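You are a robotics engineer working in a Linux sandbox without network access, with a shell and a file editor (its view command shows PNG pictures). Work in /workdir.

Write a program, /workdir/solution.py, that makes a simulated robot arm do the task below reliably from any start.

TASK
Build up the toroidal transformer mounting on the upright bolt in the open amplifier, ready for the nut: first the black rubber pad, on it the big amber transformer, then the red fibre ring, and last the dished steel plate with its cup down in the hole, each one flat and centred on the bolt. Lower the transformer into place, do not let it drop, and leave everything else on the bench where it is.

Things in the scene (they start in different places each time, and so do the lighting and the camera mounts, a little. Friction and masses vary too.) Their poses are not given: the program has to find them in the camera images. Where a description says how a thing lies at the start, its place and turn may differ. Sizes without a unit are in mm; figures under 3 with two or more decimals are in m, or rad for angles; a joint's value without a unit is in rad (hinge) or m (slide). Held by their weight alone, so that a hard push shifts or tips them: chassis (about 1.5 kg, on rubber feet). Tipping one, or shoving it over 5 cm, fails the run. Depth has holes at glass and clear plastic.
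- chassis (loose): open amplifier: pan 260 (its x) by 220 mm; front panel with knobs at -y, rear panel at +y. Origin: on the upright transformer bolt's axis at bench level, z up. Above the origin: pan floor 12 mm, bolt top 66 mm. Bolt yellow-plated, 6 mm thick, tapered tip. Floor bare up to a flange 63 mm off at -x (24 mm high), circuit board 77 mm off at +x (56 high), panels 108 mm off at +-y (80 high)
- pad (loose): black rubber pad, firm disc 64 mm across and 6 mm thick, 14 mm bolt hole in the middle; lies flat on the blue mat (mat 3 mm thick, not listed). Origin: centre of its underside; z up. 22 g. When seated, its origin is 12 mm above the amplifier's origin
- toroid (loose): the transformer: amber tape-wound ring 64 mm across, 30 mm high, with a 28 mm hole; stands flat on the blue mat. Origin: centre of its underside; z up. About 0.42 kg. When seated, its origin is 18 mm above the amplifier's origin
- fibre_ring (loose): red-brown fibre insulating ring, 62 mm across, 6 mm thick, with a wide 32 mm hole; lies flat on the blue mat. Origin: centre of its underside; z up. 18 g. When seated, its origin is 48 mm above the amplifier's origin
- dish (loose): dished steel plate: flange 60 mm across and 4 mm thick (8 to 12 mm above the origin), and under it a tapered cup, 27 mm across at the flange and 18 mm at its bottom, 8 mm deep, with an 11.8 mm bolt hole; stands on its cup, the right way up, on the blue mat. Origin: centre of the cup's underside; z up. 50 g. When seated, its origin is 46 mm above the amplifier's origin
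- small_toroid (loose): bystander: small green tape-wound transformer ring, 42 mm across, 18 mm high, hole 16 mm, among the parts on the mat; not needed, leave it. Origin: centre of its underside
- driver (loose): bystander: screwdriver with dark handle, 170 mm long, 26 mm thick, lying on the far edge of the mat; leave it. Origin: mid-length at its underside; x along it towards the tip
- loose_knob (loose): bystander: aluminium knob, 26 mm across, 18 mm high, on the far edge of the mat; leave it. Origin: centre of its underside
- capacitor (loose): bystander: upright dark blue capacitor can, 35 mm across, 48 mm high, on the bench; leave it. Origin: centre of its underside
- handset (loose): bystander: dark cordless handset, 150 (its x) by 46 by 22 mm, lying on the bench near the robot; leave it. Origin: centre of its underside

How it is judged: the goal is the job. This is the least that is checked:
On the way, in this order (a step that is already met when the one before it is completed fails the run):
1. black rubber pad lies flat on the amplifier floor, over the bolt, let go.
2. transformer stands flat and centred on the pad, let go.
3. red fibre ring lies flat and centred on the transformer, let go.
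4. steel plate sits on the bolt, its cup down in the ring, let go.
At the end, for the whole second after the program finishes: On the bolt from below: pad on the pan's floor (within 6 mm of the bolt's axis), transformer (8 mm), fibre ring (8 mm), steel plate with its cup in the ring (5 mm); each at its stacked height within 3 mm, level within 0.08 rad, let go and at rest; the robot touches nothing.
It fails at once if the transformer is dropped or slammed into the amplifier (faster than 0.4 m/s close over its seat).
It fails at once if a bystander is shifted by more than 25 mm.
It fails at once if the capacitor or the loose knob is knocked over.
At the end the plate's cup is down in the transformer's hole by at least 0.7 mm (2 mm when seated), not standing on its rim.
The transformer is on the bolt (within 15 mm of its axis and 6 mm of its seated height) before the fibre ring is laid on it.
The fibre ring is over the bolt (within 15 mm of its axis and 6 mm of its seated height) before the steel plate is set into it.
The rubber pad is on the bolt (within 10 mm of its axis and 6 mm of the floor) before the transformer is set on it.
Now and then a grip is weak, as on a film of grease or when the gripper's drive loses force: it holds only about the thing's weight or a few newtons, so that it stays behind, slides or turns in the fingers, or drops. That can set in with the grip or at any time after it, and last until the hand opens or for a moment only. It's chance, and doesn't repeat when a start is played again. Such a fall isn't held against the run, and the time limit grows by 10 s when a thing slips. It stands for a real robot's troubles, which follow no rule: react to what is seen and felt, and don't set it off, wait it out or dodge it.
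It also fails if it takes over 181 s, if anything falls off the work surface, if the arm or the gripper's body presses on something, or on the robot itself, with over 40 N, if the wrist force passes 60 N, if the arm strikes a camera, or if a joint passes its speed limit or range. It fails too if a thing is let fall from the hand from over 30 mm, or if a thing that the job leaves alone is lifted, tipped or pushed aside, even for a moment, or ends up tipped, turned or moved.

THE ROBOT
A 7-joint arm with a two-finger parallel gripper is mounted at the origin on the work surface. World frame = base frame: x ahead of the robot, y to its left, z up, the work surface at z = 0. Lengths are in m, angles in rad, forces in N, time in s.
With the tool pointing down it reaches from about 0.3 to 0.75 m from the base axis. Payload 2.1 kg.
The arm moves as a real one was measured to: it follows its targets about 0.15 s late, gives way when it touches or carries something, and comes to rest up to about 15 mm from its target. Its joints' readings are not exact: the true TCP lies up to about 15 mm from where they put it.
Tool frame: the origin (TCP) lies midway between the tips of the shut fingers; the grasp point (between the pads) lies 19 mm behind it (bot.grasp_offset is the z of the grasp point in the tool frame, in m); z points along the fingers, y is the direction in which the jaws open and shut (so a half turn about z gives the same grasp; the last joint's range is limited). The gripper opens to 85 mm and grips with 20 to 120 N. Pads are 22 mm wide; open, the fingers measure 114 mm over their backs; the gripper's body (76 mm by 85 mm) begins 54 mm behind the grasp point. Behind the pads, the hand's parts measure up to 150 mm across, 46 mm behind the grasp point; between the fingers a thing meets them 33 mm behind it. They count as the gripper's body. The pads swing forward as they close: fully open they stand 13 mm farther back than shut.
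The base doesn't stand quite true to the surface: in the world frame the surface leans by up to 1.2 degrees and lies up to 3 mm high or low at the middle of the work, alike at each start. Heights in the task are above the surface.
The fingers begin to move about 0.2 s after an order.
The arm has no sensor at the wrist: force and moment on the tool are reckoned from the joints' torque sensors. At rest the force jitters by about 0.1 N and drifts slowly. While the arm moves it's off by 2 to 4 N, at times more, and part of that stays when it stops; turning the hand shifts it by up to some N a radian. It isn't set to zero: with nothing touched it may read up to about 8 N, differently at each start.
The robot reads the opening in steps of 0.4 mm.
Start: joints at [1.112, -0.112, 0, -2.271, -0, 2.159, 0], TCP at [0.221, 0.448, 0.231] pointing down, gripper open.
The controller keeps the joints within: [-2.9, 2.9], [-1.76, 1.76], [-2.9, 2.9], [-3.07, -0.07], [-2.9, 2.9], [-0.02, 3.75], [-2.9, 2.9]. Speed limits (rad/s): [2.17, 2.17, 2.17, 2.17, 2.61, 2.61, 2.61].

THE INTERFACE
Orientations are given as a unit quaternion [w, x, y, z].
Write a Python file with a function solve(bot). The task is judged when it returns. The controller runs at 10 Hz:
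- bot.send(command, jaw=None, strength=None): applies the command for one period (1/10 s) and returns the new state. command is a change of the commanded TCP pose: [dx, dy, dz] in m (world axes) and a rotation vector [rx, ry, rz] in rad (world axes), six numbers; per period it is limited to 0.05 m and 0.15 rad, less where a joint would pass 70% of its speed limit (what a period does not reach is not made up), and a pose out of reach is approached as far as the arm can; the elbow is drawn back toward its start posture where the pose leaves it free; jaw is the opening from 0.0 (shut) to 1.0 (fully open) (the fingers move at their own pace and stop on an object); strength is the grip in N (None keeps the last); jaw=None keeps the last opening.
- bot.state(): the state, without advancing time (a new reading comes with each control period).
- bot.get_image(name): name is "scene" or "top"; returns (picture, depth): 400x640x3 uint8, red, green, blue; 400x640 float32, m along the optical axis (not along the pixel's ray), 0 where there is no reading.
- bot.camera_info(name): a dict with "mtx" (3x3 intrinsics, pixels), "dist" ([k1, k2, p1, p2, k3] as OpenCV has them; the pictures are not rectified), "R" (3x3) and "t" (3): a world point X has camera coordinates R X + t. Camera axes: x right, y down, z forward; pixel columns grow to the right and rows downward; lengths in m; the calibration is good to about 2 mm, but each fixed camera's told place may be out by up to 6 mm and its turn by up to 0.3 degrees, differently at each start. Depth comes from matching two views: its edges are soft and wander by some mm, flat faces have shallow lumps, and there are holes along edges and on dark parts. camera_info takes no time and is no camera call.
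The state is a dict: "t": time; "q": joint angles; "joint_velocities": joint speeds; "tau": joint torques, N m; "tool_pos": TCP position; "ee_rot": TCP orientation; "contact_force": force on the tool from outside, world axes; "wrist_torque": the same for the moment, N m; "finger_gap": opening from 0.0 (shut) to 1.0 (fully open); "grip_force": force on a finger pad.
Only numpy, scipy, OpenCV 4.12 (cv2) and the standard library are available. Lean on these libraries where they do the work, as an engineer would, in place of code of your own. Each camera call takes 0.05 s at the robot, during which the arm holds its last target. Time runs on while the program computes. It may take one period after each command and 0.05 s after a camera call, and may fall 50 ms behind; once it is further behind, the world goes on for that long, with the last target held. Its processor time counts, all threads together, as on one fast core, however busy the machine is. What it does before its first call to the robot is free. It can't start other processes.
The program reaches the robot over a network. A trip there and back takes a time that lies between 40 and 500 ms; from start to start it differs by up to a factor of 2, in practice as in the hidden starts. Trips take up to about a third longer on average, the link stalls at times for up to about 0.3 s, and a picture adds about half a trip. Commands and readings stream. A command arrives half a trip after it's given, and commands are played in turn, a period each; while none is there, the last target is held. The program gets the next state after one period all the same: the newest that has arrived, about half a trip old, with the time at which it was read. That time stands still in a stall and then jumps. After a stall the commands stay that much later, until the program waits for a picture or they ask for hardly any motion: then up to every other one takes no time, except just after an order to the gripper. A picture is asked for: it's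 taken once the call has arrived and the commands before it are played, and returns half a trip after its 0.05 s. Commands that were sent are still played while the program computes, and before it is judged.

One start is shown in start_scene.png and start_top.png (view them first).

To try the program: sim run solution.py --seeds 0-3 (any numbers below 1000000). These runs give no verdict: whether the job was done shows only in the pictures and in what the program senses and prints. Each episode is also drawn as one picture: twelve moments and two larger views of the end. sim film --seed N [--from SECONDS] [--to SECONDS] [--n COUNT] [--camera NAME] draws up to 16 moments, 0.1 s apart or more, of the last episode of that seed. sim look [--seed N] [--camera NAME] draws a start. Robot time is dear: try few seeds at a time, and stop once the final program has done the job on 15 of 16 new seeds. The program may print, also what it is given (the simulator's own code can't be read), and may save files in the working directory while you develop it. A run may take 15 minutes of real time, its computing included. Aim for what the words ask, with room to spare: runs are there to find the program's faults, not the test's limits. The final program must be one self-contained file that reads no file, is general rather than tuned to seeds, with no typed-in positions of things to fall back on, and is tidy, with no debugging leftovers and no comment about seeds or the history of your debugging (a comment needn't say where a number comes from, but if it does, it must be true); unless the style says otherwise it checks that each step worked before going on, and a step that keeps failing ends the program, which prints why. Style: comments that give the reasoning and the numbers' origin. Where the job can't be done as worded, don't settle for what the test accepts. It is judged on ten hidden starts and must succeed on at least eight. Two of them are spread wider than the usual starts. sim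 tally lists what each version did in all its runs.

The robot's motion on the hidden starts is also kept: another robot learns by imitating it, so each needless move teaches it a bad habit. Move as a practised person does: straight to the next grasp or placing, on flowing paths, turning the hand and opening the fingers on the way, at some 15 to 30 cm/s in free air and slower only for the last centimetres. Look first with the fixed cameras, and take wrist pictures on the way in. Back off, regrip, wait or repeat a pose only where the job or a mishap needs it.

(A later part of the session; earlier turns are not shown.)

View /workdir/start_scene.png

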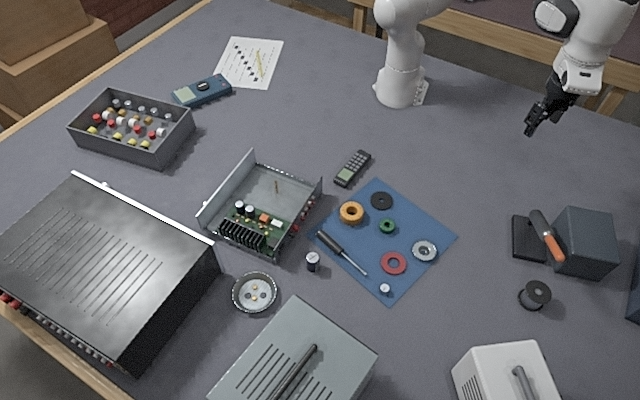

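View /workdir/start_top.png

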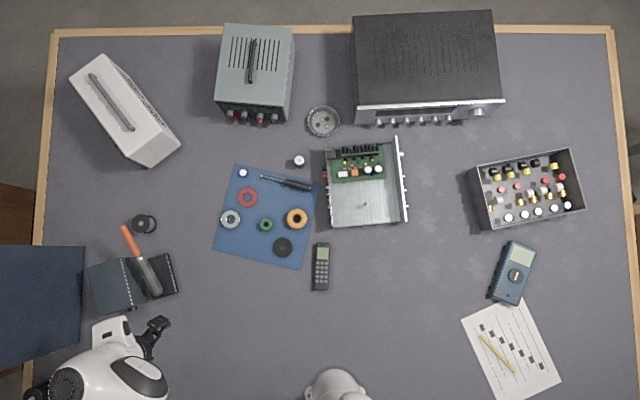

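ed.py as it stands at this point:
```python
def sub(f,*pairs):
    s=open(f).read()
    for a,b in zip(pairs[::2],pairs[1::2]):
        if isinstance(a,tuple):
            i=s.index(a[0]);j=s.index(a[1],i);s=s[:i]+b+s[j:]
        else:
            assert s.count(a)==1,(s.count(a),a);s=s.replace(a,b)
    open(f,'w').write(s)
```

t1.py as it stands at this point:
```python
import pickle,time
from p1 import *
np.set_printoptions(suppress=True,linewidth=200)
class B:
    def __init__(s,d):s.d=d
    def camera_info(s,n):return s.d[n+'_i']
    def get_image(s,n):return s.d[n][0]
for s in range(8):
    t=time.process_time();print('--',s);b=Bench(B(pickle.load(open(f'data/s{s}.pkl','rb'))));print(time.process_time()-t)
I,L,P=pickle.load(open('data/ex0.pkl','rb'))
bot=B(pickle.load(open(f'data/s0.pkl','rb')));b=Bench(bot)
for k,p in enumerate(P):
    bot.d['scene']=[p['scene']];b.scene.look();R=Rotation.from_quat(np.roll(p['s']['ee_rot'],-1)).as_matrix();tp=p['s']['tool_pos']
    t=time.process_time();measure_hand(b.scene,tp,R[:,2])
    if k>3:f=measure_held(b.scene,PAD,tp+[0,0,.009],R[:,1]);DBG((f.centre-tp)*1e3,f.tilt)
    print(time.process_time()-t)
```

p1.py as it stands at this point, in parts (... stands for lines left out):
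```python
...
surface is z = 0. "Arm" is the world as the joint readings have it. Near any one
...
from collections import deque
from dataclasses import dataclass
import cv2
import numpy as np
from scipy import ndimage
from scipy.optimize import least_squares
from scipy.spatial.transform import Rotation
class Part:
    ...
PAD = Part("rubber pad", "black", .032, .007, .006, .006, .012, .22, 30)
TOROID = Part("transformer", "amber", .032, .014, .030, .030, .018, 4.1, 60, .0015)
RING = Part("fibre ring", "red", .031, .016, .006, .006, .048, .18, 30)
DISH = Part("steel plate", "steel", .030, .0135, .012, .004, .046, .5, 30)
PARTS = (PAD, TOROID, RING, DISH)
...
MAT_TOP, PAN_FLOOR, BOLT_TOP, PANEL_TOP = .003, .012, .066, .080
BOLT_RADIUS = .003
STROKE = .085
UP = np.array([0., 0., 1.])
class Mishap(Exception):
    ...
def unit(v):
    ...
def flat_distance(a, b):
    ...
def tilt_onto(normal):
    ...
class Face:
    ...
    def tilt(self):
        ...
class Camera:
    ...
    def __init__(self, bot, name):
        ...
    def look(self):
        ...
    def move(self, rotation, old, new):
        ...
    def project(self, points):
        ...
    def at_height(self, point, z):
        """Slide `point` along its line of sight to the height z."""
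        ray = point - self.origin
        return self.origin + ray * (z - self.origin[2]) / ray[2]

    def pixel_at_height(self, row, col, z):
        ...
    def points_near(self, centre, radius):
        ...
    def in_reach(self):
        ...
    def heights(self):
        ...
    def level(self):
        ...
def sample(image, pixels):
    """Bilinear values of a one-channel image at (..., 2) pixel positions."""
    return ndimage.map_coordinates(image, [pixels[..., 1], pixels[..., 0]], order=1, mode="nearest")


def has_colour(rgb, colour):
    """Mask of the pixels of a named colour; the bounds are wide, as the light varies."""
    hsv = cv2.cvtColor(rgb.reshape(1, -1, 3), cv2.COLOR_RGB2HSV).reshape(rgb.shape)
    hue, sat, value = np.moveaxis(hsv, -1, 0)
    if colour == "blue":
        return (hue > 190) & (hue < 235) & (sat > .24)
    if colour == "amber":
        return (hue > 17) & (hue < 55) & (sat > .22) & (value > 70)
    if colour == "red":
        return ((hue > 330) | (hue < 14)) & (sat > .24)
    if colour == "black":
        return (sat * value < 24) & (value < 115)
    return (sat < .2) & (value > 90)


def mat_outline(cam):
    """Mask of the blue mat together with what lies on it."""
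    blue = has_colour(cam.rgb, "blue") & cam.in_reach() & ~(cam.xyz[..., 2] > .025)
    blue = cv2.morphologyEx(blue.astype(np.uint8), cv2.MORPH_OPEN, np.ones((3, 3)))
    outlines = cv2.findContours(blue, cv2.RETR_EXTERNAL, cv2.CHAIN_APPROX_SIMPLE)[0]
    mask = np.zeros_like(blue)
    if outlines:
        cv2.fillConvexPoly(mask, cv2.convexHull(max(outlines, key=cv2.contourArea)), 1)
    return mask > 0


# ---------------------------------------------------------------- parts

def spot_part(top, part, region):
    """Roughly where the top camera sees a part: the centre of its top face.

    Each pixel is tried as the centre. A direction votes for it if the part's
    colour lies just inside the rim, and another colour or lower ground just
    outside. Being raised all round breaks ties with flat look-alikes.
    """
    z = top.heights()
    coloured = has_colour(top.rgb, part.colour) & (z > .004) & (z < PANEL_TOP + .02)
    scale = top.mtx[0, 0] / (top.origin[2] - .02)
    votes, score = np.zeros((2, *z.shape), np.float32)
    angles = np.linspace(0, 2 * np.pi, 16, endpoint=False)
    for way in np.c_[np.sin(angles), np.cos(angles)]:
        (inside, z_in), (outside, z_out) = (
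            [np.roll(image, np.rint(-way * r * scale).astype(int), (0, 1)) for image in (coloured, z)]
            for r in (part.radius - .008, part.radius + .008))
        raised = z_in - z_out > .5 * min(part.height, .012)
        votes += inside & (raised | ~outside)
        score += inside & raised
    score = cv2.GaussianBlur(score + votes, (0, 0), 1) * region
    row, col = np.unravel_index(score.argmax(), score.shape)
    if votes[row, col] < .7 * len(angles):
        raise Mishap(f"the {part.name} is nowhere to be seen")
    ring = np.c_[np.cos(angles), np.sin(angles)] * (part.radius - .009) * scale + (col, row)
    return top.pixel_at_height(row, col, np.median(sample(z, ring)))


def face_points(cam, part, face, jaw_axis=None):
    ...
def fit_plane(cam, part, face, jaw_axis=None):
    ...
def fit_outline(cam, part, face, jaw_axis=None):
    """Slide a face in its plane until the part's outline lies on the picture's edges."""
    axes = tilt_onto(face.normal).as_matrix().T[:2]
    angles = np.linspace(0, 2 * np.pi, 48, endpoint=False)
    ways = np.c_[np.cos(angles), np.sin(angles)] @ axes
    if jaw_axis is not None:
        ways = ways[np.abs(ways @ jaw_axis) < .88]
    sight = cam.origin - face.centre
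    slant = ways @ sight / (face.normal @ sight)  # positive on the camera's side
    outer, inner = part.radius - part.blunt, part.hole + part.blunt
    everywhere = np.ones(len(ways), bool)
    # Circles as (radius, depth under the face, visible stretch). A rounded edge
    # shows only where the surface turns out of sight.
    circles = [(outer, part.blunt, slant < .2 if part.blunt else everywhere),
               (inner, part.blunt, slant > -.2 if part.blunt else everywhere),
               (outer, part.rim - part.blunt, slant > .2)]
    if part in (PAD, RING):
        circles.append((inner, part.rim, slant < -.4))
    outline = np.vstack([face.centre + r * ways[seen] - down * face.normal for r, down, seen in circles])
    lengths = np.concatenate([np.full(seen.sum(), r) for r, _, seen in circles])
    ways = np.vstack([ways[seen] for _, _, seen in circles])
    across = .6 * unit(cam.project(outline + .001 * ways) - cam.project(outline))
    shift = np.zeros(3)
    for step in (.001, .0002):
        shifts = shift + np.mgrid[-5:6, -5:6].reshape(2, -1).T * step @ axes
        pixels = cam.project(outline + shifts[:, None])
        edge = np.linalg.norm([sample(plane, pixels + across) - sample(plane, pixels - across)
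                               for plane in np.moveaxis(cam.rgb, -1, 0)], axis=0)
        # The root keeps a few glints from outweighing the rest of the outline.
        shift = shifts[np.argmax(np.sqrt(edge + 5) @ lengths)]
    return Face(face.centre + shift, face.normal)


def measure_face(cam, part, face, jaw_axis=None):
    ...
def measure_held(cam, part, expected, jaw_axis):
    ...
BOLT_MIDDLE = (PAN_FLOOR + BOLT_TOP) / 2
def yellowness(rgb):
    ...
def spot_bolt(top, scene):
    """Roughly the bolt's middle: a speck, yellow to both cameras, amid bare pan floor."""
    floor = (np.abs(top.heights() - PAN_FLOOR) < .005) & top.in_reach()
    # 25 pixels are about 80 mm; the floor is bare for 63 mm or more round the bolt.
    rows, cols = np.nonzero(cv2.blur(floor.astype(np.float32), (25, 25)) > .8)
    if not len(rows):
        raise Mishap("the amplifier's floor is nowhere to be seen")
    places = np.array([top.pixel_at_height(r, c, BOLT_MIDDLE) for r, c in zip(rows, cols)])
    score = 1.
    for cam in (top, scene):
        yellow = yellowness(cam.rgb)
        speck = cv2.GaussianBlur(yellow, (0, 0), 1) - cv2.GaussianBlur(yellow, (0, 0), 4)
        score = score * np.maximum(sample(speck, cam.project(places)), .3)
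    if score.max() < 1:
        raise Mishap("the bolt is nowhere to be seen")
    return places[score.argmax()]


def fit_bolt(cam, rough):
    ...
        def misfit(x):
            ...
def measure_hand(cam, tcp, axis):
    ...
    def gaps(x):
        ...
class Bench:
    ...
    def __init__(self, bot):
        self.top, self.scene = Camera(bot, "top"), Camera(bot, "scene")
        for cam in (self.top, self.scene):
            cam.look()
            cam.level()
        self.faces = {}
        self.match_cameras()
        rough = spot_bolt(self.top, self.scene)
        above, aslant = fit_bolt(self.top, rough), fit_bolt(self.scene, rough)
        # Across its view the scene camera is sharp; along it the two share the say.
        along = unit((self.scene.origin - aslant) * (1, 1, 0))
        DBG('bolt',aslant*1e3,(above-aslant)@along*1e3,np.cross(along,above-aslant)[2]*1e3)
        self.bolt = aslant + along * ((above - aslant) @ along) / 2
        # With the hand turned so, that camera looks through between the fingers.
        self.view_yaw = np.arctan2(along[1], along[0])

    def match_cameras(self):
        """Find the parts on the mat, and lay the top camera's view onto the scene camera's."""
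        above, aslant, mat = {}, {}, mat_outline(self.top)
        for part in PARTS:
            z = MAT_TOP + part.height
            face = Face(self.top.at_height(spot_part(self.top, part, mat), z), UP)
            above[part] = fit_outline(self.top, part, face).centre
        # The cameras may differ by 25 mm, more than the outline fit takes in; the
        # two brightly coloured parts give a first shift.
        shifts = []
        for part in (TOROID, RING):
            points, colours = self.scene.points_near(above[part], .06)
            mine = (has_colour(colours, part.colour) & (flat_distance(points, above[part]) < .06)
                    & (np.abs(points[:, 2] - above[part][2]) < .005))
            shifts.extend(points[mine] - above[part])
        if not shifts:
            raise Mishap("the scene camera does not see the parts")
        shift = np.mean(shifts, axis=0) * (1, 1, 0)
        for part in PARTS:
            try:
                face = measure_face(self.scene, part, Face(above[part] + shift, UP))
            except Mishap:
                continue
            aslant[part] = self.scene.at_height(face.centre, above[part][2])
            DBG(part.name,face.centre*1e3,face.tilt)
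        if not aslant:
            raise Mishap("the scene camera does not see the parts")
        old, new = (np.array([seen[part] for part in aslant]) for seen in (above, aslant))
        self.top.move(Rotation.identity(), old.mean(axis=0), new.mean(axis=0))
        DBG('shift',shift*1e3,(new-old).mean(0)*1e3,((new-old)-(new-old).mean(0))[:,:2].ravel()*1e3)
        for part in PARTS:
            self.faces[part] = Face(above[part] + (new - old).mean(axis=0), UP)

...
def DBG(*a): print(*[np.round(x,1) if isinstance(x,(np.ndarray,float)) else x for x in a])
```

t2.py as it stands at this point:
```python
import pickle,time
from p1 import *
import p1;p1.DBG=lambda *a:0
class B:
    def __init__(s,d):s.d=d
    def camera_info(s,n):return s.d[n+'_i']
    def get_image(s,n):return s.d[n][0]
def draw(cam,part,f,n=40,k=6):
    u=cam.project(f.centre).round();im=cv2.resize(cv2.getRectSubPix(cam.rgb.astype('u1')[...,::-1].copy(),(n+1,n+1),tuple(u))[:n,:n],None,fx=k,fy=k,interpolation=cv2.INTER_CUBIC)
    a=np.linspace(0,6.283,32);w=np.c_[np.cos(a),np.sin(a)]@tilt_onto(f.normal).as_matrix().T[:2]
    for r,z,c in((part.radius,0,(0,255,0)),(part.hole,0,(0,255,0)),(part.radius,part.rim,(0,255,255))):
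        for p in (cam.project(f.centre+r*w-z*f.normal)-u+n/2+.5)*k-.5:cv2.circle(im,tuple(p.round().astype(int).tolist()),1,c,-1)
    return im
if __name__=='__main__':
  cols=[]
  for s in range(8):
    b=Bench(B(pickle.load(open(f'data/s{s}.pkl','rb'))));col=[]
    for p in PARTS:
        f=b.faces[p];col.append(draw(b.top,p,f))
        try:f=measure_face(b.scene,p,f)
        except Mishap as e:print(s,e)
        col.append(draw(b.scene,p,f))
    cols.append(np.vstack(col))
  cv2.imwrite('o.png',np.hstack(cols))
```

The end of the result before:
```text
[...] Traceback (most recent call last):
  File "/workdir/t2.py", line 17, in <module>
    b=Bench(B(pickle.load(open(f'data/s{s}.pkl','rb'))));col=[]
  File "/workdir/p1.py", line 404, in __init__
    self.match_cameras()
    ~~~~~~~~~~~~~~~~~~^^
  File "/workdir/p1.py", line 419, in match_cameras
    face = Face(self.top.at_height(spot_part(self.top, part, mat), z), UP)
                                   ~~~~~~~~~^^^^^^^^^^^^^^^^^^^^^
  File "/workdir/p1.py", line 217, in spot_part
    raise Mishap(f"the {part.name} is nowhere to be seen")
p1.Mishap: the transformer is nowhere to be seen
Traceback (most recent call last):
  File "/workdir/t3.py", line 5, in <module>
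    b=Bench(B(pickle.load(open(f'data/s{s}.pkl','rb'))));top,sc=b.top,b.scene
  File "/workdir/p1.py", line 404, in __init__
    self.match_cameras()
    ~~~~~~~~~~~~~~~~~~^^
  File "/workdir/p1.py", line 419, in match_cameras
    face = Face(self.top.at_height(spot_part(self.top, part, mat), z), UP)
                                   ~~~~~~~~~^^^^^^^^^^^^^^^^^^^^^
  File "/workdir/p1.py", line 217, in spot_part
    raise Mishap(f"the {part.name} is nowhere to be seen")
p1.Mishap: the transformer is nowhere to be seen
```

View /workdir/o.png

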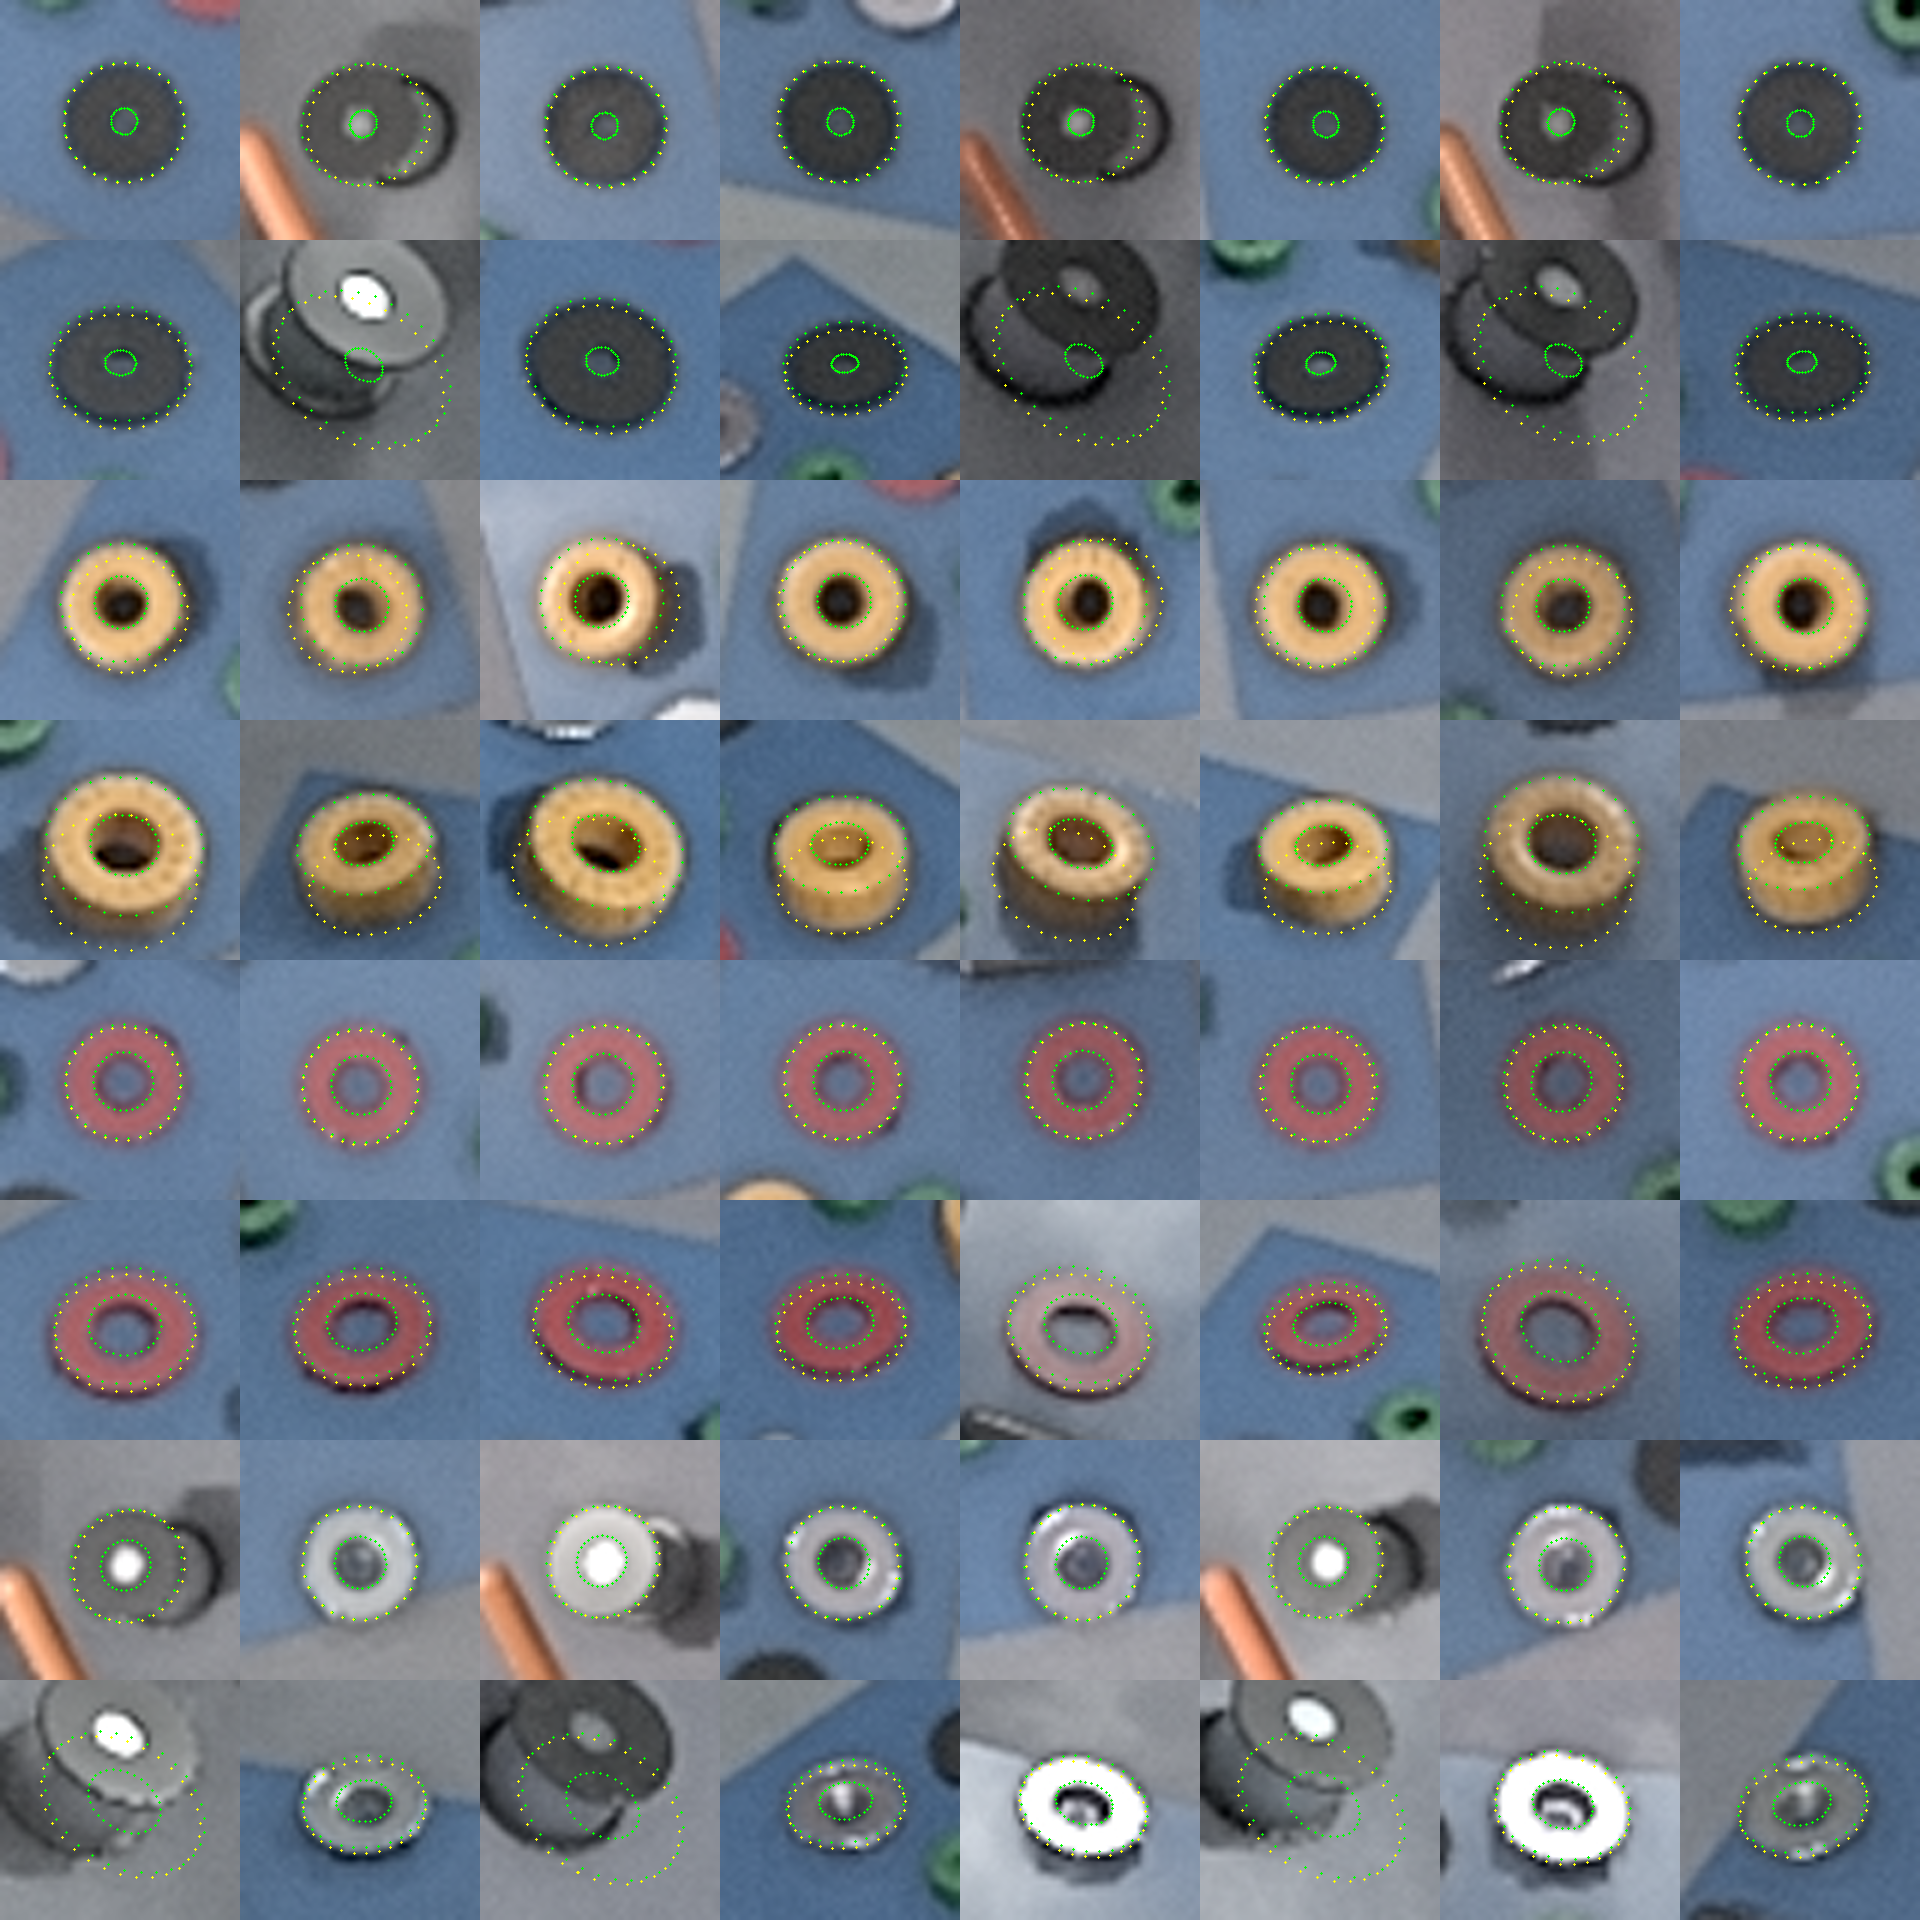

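```bash
cd /workdir; cat > e2.py <<'E'
from ed import sub
sub('p1.py',
('    if colour == "amber":','def mat_outline'),'''    # Glare adds white, which lowers the saturation but leaves the chroma.
    chroma = sat * value
    if colour == "amber":
        return (hue > 17) & (hue < 60) & (chroma > 25)
    if colour == "red":
        return ((hue > 325) | (hue < 14)) & (chroma > 18)
    grey = chroma < 14 + .08 * value
    return grey & (value < 170 if colour == "black" else value > 60)


''',
('def spot_part(','    scale = '),'''def spot_part(top, part, region, low, high):
    """Roughly the centre of a part's top face, sought in a region and band of heights.

    Each pixel is tried as the centre. A direction votes for it if the part's
    colour lies just inside the rim, and another colour or lower ground just
    outside. Being raised all round breaks ties with flat look-alikes.
    """
    z = top.heights()
    coloured = has_colour(top.rgb, part.colour) & (z > low) & (z < high)
''',
'votes[row, col] < .7 *','not region[row, col] or votes[row, col] < .6 *',
'# ---------------------------------------------------------------- parts\n','''def match_cameras(top, scene):
    """Shift and turn the top camera's world until its colour edges lie on the scene camera's."""
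    z = top.heights()
    # Only low, even ground looks alike from both cameras.
    even = top.in_reach() & (z < .035) & (cv2.morphologyEx(z, cv2.MORPH_GRADIENT, np.ones((5, 5))) < .016)
    tints = [cam.rgb / (cam.rgb.sum(axis=2, keepdims=True) + 60) for cam in (top, scene)]
    scene_z = scene.heights()
    for blur in (4, 1.2):  # coarse first, as the cameras may differ by 25 mm
        above, aslant = (cv2.GaussianBlur(t, (0, 0), blur) - cv2.GaussianBlur(t, (0, 0), 2.5 * blur)
                         for t in tints)
        rows, cols = np.nonzero(even & (np.linalg.norm(above, axis=2) > .006))
        rows, cols = (index[::len(index) // 3000 + 1] for index in (rows, cols))
        points = top.pixel_at_height(rows, cols, z[rows, cols])
        shared = np.abs(sample(scene_z, scene.project(points)) - points[:, 2]) < .008
        points, wanted = points[shared], above[rows, cols][shared]
        middle = points.mean(axis=0)

        def motion(x):
            """For a shift x[:2] in mm and a turn x[2] in mrad."""
            return Rotation.from_rotvec(UP * x[2] / 1000), middle, middle + np.r_[x[:2] / 1000, 0]

        def misfit(x):
            turn, old, new = motion(x)
            pixels = scene.project(turn.apply(points - old) + new)
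            return 100 * np.ravel([sample(aslant[..., k], pixels) - wanted[:, k] for k in range(3)])

        top.move(*motion(least_squares(misfit, np.zeros(3), loss="soft_l1", ftol=1e-5, max_nfev=20).x))


# ---------------------------------------------------------------- parts
''',
'return self.origin + ray * (z - self.origin[2]) / ray[2]','return self.origin + ray * ((z - self.origin[2]) / ray[..., 2])[..., None]',
'np.array([top.pixel_at_height(r, c, BOLT_MIDDLE) for r, c in zip(rows, cols)])','top.pixel_at_height(rows, cols, BOLT_MIDDLE)',
'        self.faces = {}\n        self.match_cameras()\n','        match_cameras(self.top, self.scene)\n        self.faces = {}\n        self.find_parts()\n',
('    def match_cameras(self)','RB,RW='),'''    def find_parts(self):
        """Find the parts on the mat, the most distinct first."""
        # Glare may hide some of the mat's blue, so its outline is widened by about 0.13 m.
        region = cv2.dilate(mat_outline(self.top).astype(np.uint8), np.ones((81, 81))) > 0
        for part in (TOROID, RING, PAD, DISH):
            z = MAT_TOP + part.height
            rough = spot_part(self.top, part, region, .75 * z - .0015, z + .0035)
            self.faces[part] = fit_outline(self.top, part, Face(self.top.at_height(rough, z), UP))
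            region &= ~(flat_distance(self.top.xyz, rough) < .045)

''')
E
python3 e2.py; sed -i 's/        try:f=measure_face(b.scene,p,f)/        try:g=f;f=measure_face(b.scene,p,f);print(s,p.name,((b.scene.at_height(f.centre,g.centre[2])-g.centre)*1e3).round(1),((f.centre-g.centre)*1e3).round(1))/' t2.py; python3 t1.py; python3 t2.py | sort -k2,2
```

```text
-- 0
bolt [ 442.6 -218.1   39. ] -0.1 0.6
0.4405396100000001
-- 1
bolt [570.2 327.9  39. ] -0.8 -0.3
0.49650847499999995
-- 2
bolt [485.3 -97.7  39. ] -1.4 1.0
0.4433978889999999
-- 3
bolt [416.6 270.3  39. ] -3.2 -0.9
0.4257259050000002
-- 4
bolt [ 474.7 -121.4   39. ] 0.7 1.2
0.3784214749999997
-- 5
bolt [455.6 210.   39. ] 0.1 0.4
0.382988766
-- 6
bolt [ 444.1 -276.1   39. ] -4.2 -0.7
0.36409782999999996
-- 7
bolt [430.1 232.7  39. ] -0.8 -0.6
0.3849930939999995
bolt [ 442.6 -218.1   39. ] -0.1 0.6
hand [-6.8 -0.6 11.7 -7.1] 2436 166 0.7
0.01516229600000063
hand [-5.1 -1.   5.1  1.3] 1388 151 0.7
0.012823964999999937
hand [-4.2 -0.8  1.1 -1.9] 1132 98 0.8
0.012488305000000643
hand [-4.2  0.7 -1.2 -5.8] 1187 101 0.8
0.011698383999999784
hand [-2.9  0.1  2.2 -2. ] 1389 146 0.8
[ 3.7 11.2  3.1] 0.0
0.023532158999999275
hand [-3.6  0.9  1.5 -1.4] 1419 200 0.8
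[6.9 4.4 3.8] 0.0
0.02314327899999924
0 fibre ring [3.  0.6 0. ] [ 2.8  0.5 -0.4]
1 fibre ring [3.6 0.6 0. ] [ 3.1  0.2 -0.9]
2 fibre ring [3.2 1.  0. ] [ 2.6  0.8 -0.8]
3 fibre ring [2.4 0.  0. ] [ 1.5 -0.8 -1.3]
4 fibre ring [3.4 1.8 0. ] [ 3.1  1.7 -0.5]
5 fibre ring [2.4 0.8 0. ] [ 1.7  0.  -1. ]
6 fibre ring [4.2 1.6 0. ] [ 4.   1.6 -0.4]
7 fibre ring [ 2.2  0.6 -0. ] [2.3 0.7 0.1]
0 rubber pad [4.8 2.6 0. ] [ 4.8  2.6 -0. ]
1 rubber pad [4.8 2.  0. ] [ 4.6  1.7 -0.5]
2 rubber pad [5.8 2.6 0. ] [ 5.7  2.6 -0.1]
3 rubber pad [4.  2.6 0. ] [ 3.3  2.  -0.8]
4 rubber pad [4.6 3.2 0. ] [ 3.4  3.2 -1.7]
5 rubber pad [5.2 1.6 0. ] [ 5.   1.4 -0.4]
6 rubber pad [5.2 3.6 0. ] [ 5.   3.5 -0.3]
7 rubber pad [ 5.4  2.2 -0. ] [5.8 2.5 0.6]
0 steel plate [3.  1.2 0. ] [ 2.7  1.  -0.6]
1 steel plate [2.4 1.  0. ] [ 0.3 -0.6 -3. ]
2 steel plate [4.2 1.4 0. ] [ 2.4  1.2 -2.2]
3 steel plate [ 1.8 -0.   0. ] [ 0.  -1.8 -2.5]
4 steel plate [2.  1.8 0. ] [-1.1  1.3 -3.4]
5 steel plate [ 2.8 -0.2  0. ] [ 1.1 -2.2 -2.7]
6 steel plate [3.8 3.  0. ] [ 2.3  2.6 -2.1]
7 steel plate [ 2.4 -0.8  0. ] [ 1.2 -2.3 -2.1]
0 transformer [1.4 0.  0. ] [ 1.  -0.1 -0.7]
1 transformer [0.8 1.2 0. ] [-0.2  0.1 -1.6]
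2 transformer [2.  1.4 0. ] [ 0.4  1.4 -2.2]
3 transformer [1.8 0.6 0. ] [-0.3 -0.9 -2.8]
4 transformer [2.4 0.8 0. ] [ 0.4  0.8 -2.2]
5 transformer [3.  0.6 0. ] [ 0.  -1.8 -3.8]
6 transformer [4.  1.2 0. ] [ 3.4  1.  -1.1]
7 transformer [1.2 1.4 0. ] [ 0.9  1.1 -0.4]
```

View /workdir/o.png

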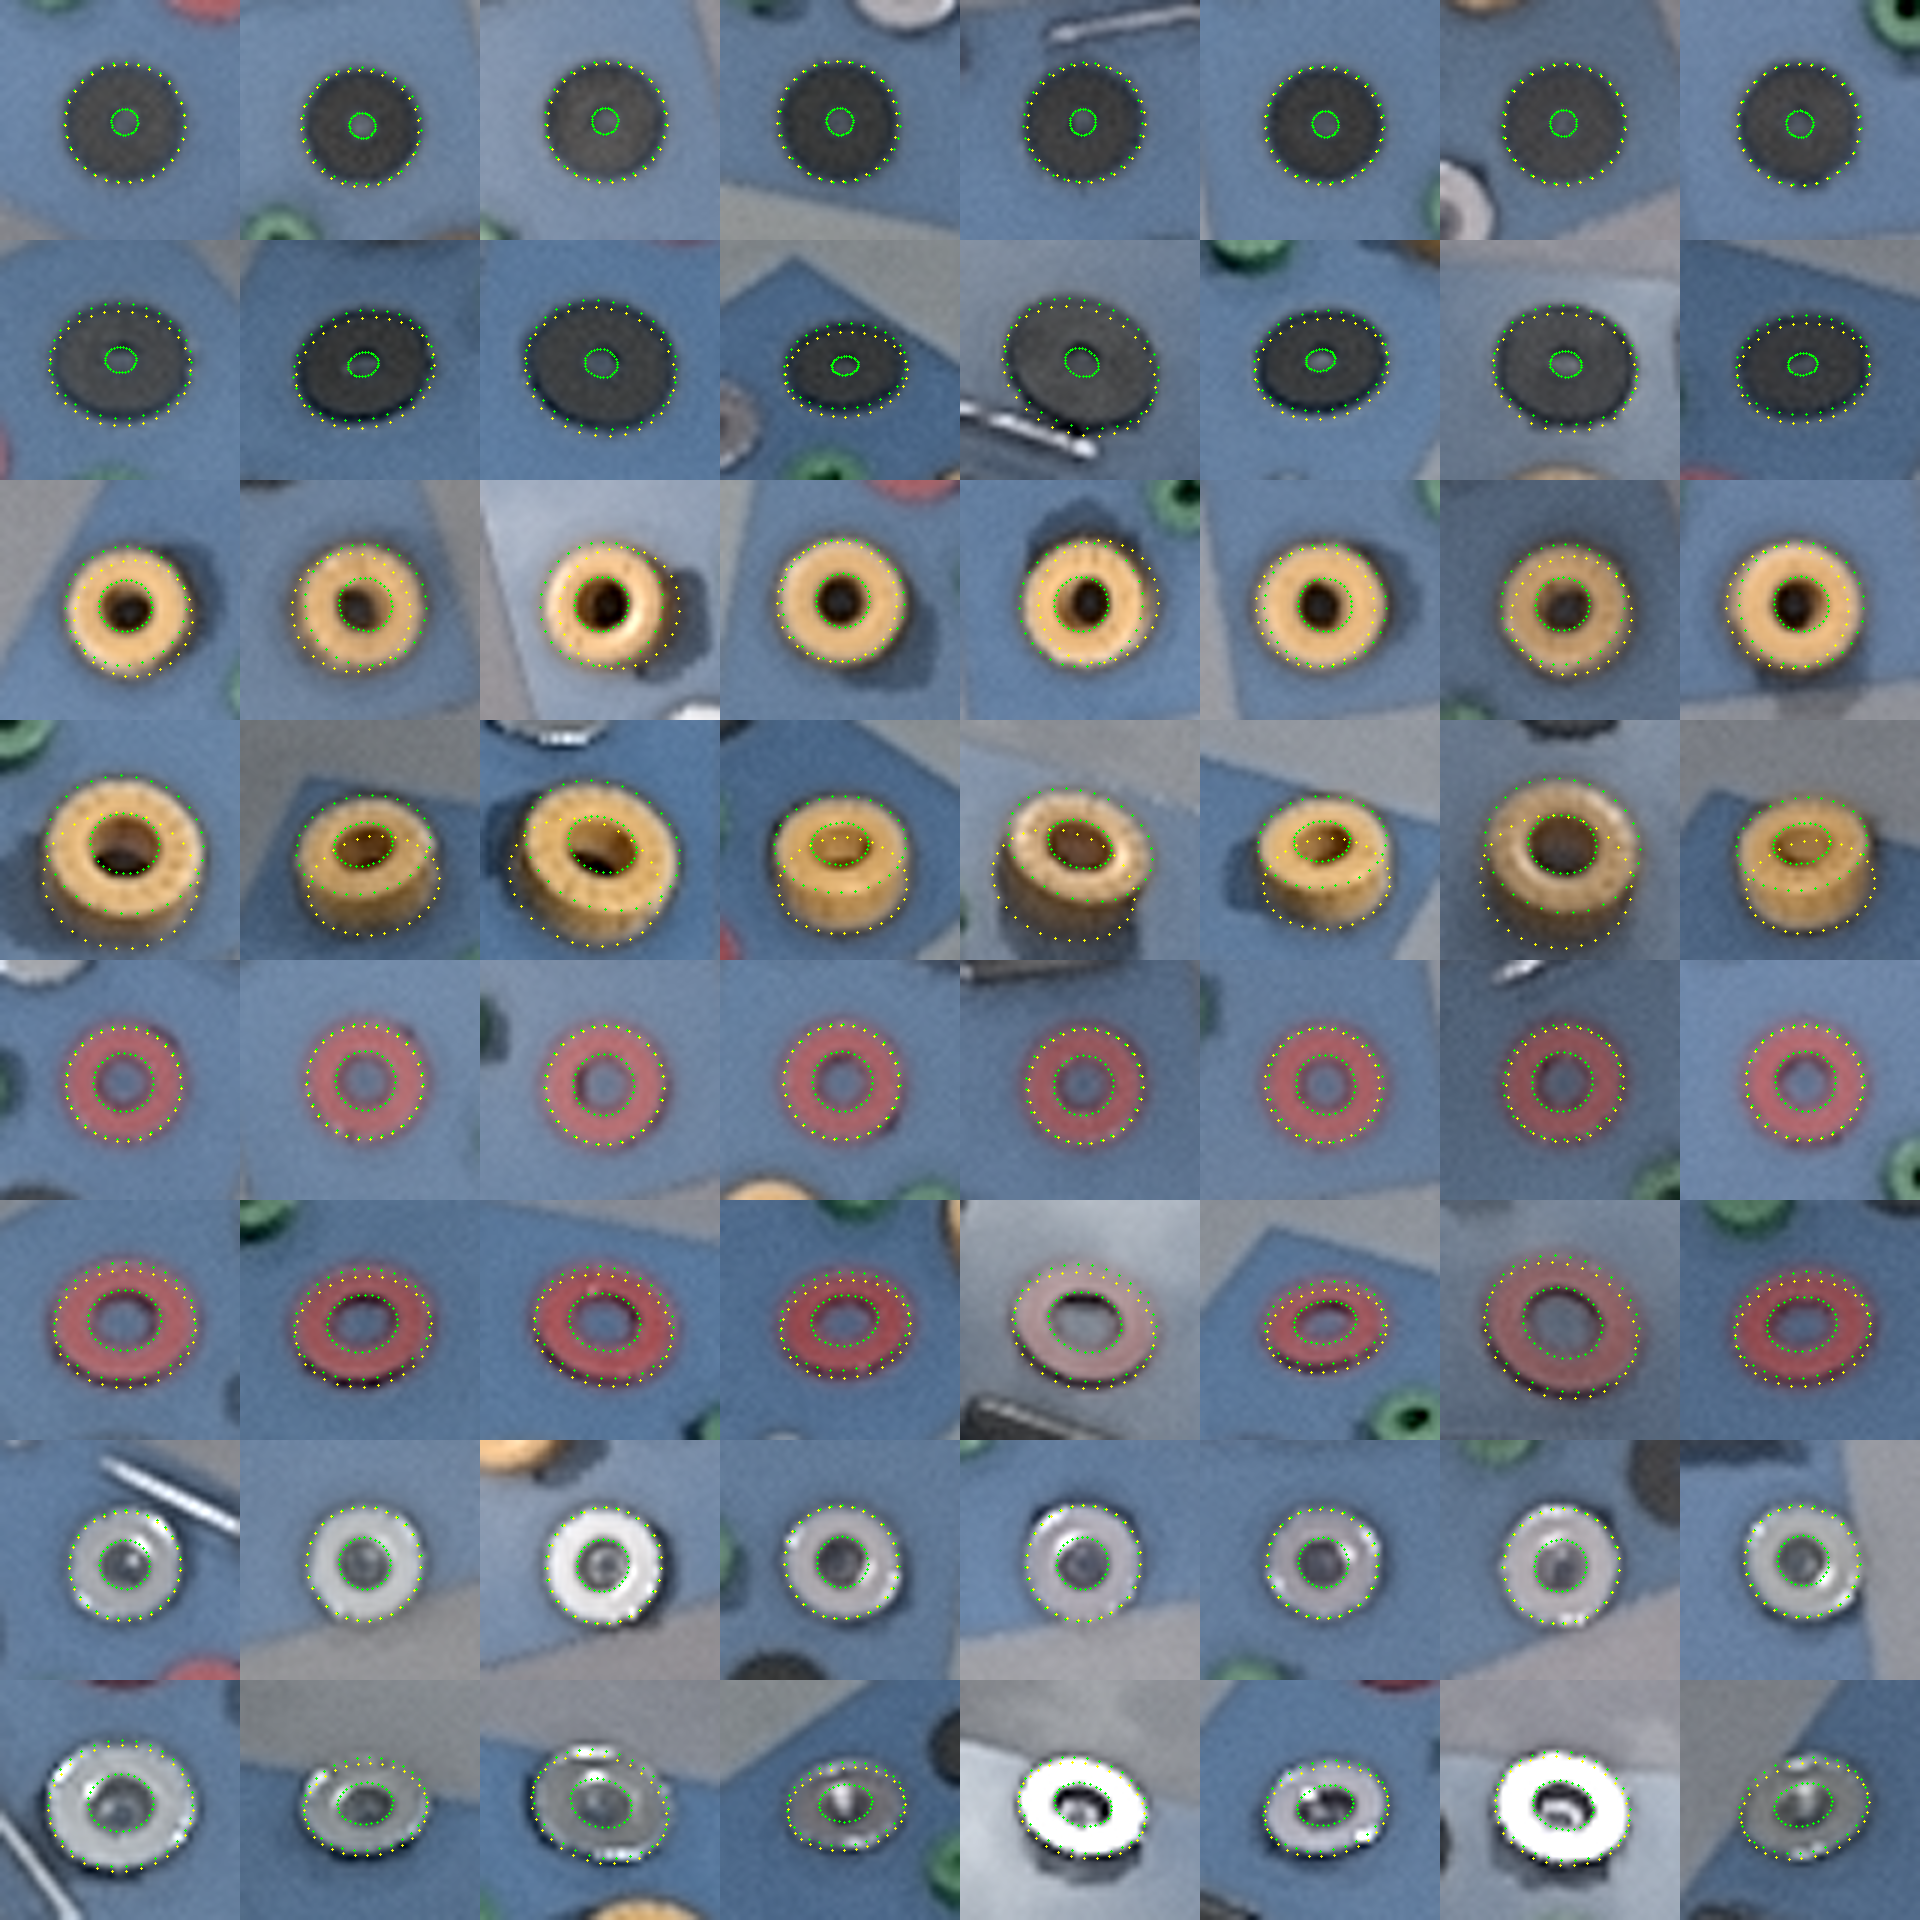

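```bash
cd /workdir; cat > e3.py <<'E'
from ed import sub
sub('p1.py',
('    # Only low, even ground','        points = top.pixel_at'),'''    # Only what lies flat on the bench looks alike from both cameras.
    flat_above, flat_aslant = (cv2.erode((np.abs(h) < .007).astype(np.float32), np.ones((5, 5)))
                               for h in (z, scene.heights()))
    for blur in (4, 1.2):  # coarse first, as the cameras may differ by 25 mm
        above, aslant = (np.log(cv2.GaussianBlur(cam.rgb + 20, (0, 0), blur)
                                / cv2.GaussianBlur(cam.rgb + 20, (0, 0), 2 * blur)) for cam in (top, scene))
        rows, cols = np.nonzero(flat_above * np.linalg.norm(above, axis=2) > .02)
        rows, cols = (index[::len(index) // 3000 + 1] for index in (rows, cols))
''',
'np.abs(sample(scene_z, scene.project(points)) - points[:, 2]) < .008','sample(flat_aslant, scene.project(points)) > .9',
'order=1, mode="nearest")','order=1)',
'100 * np.ravel','50 * np.ravel',
('    # Circles as (radius','    outline = np.vstack'),'''    # Circles as (radius, depth under the face, visible stretch). An edge that is
    # rounded, or black on black, shows only where the surface turns out of sight.
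    crisp = part in (RING, DISH)
    circles = [(outer, part.blunt, (slant < .1) | crisp),
               (inner, part.blunt, (slant > -.1) | crisp),
               (outer, part.rim - part.blunt, slant > .1)]
    if part in (PAD, RING):
        circles.append((inner, part.rim, slant < -.4))
''','    everywhere = np.ones(len(ways), bool)\n','')
E
python3 e3.py; python3 t1.py; python3 t2.py | sort -k2,2
```

```text
-- 0
bolt [ 442.6 -218.1   39. ] 2.2 -0.2
0.3934755700000001
-- 1
bolt [570.2 327.9  39. ] 1.6 0.4
0.377006215
-- 2
bolt [485.3 -97.7  39. ] 0.0 -0.2
0.37899981800000004
-- 3
bolt [416.6 270.3  39. ] -0.4 -1.5
0.35922392599999986
-- 4
bolt [ 474.7 -121.4   39. ] 2.2 -0.5
0.351310303
-- 5
bolt [455.6 210.   39. ] 4.3 0.5
0.3407107300000001
-- 6
bolt [ 444.1 -276.1   39. ] -0.2 -0.2
0.34662443200000004
-- 7
bolt [430.1 232.7  39. ] 1.5 -1.4
0.353294145
bolt [ 442.6 -218.1   39. ] 2.2 -0.2
hand [-6.8 -0.6 11.7 -7.1] 2436 166 0.7
0.01680816700000065
hand [-5.1 -1.   5.1  1.3] 1388 151 0.7
0.013453665000000115
hand [-4.2 -0.8  1.1 -1.9] 1132 98 0.8
0.01164218500000036
hand [-4.2  0.7 -1.2 -5.8] 1187 101 0.8
0.010682984999999867
hand [-2.9  0.1  2.2 -2. ] 1389 146 0.8
[ 2.3 10.6  3.1] 0.0
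0.02185577900000002
hand [-3.6  0.9  1.5 -1.4] 1419 200 0.8
[4.7 2.9 3.7] 0.0
0.025506800000000496
0 fibre ring [ 0.6 -0.4  0. ] [ 0.4 -0.5 -0.4]
1 fibre ring [ 1.2 -0.4  0. ] [ 0.7 -0.8 -0.8]
2 fibre ring [2. 1. 0.] [ 1.4  0.9 -0.8]
3 fibre ring [1.2 0.8 0. ] [ 0.2 -0.1 -1.5]
4 fibre ring [1.8 2.4 0. ] [ 1.4  2.3 -0.5]
5 fibre ring [-0.4 -0.2  0. ] [-1.1 -1.  -1. ]
6 fibre ring [ 1.4 -1.4  0. ] [ 1.2 -1.4 -0.4]
7 fibre ring [0.4 1.2 0. ] [0.5 1.3 0.1]
0 rubber pad [0.8 0.6 0. ] [ 0.8  0.6 -0. ]
1 rubber pad [ 1.  -0.2  0. ] [ 0.7 -0.5 -0.6]
2 rubber pad [3.  1.8 0. ] [ 2.9  1.8 -0.2]
3 rubber pad [1.8 1.8 0. ] [ 1.   1.1 -1. ]
4 rubber pad [1.8 2.6 0. ] [ 0.6  2.6 -1.7]
5 rubber pad [ 0.6 -0.2  0. ] [ 0.3 -0.5 -0.4]
6 rubber pad [ 0.8 -0.2  0. ] [ 0.6 -0.3 -0.2]
7 rubber pad [2.4 1.6 0. ] [2.9 2.  0.7]
0 steel plate [ 1. -0.  0.] [ 0.7 -0.2 -0.6]
1 steel plate [0.2 0.4 0. ] [-1.9 -1.2 -3. ]
2 steel plate [3.  1.8 0. ] [ 1.2  1.6 -2.2]
3 steel plate [1.2 0.4 0. ] [-0.6 -1.4 -2.5]
4 steel plate [0.4 2.2 0. ] [-2.7  1.7 -3.4]
5 steel plate [ 0. -1.  0.] [-1.6 -3.  -2.6]
6 steel plate [ 1.2 -0.6  0. ] [-0.3 -0.9 -2. ]
7 steel plate [ 0.8 -0.2  0. ] [-0.4 -1.7 -2.1]
0 transformer [-1.2 -1.8  0. ] [-1.6 -1.9 -0.7]
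1 transformer [-1.6  0.8  0. ] [-2.5 -0.2 -1.5]
2 transformer [0.4 1.2 0. ] [-1.1  1.2 -2.1]
3 transformer [0.  1.4 0. ] [-2.1 -0.1 -2.8]
4 transformer [1.  0.8 0. ] [-1.   0.8 -2.2]
5 transformer [-0.8  0.2  0. ] [-3.8 -2.2 -3.9]
6 transformer [ 0.8 -2.2  0. ] [ 0.2 -2.4 -1.1]
7 transformer [-0.2  2.4  0. ] [-0.5  2.1 -0.4]
```

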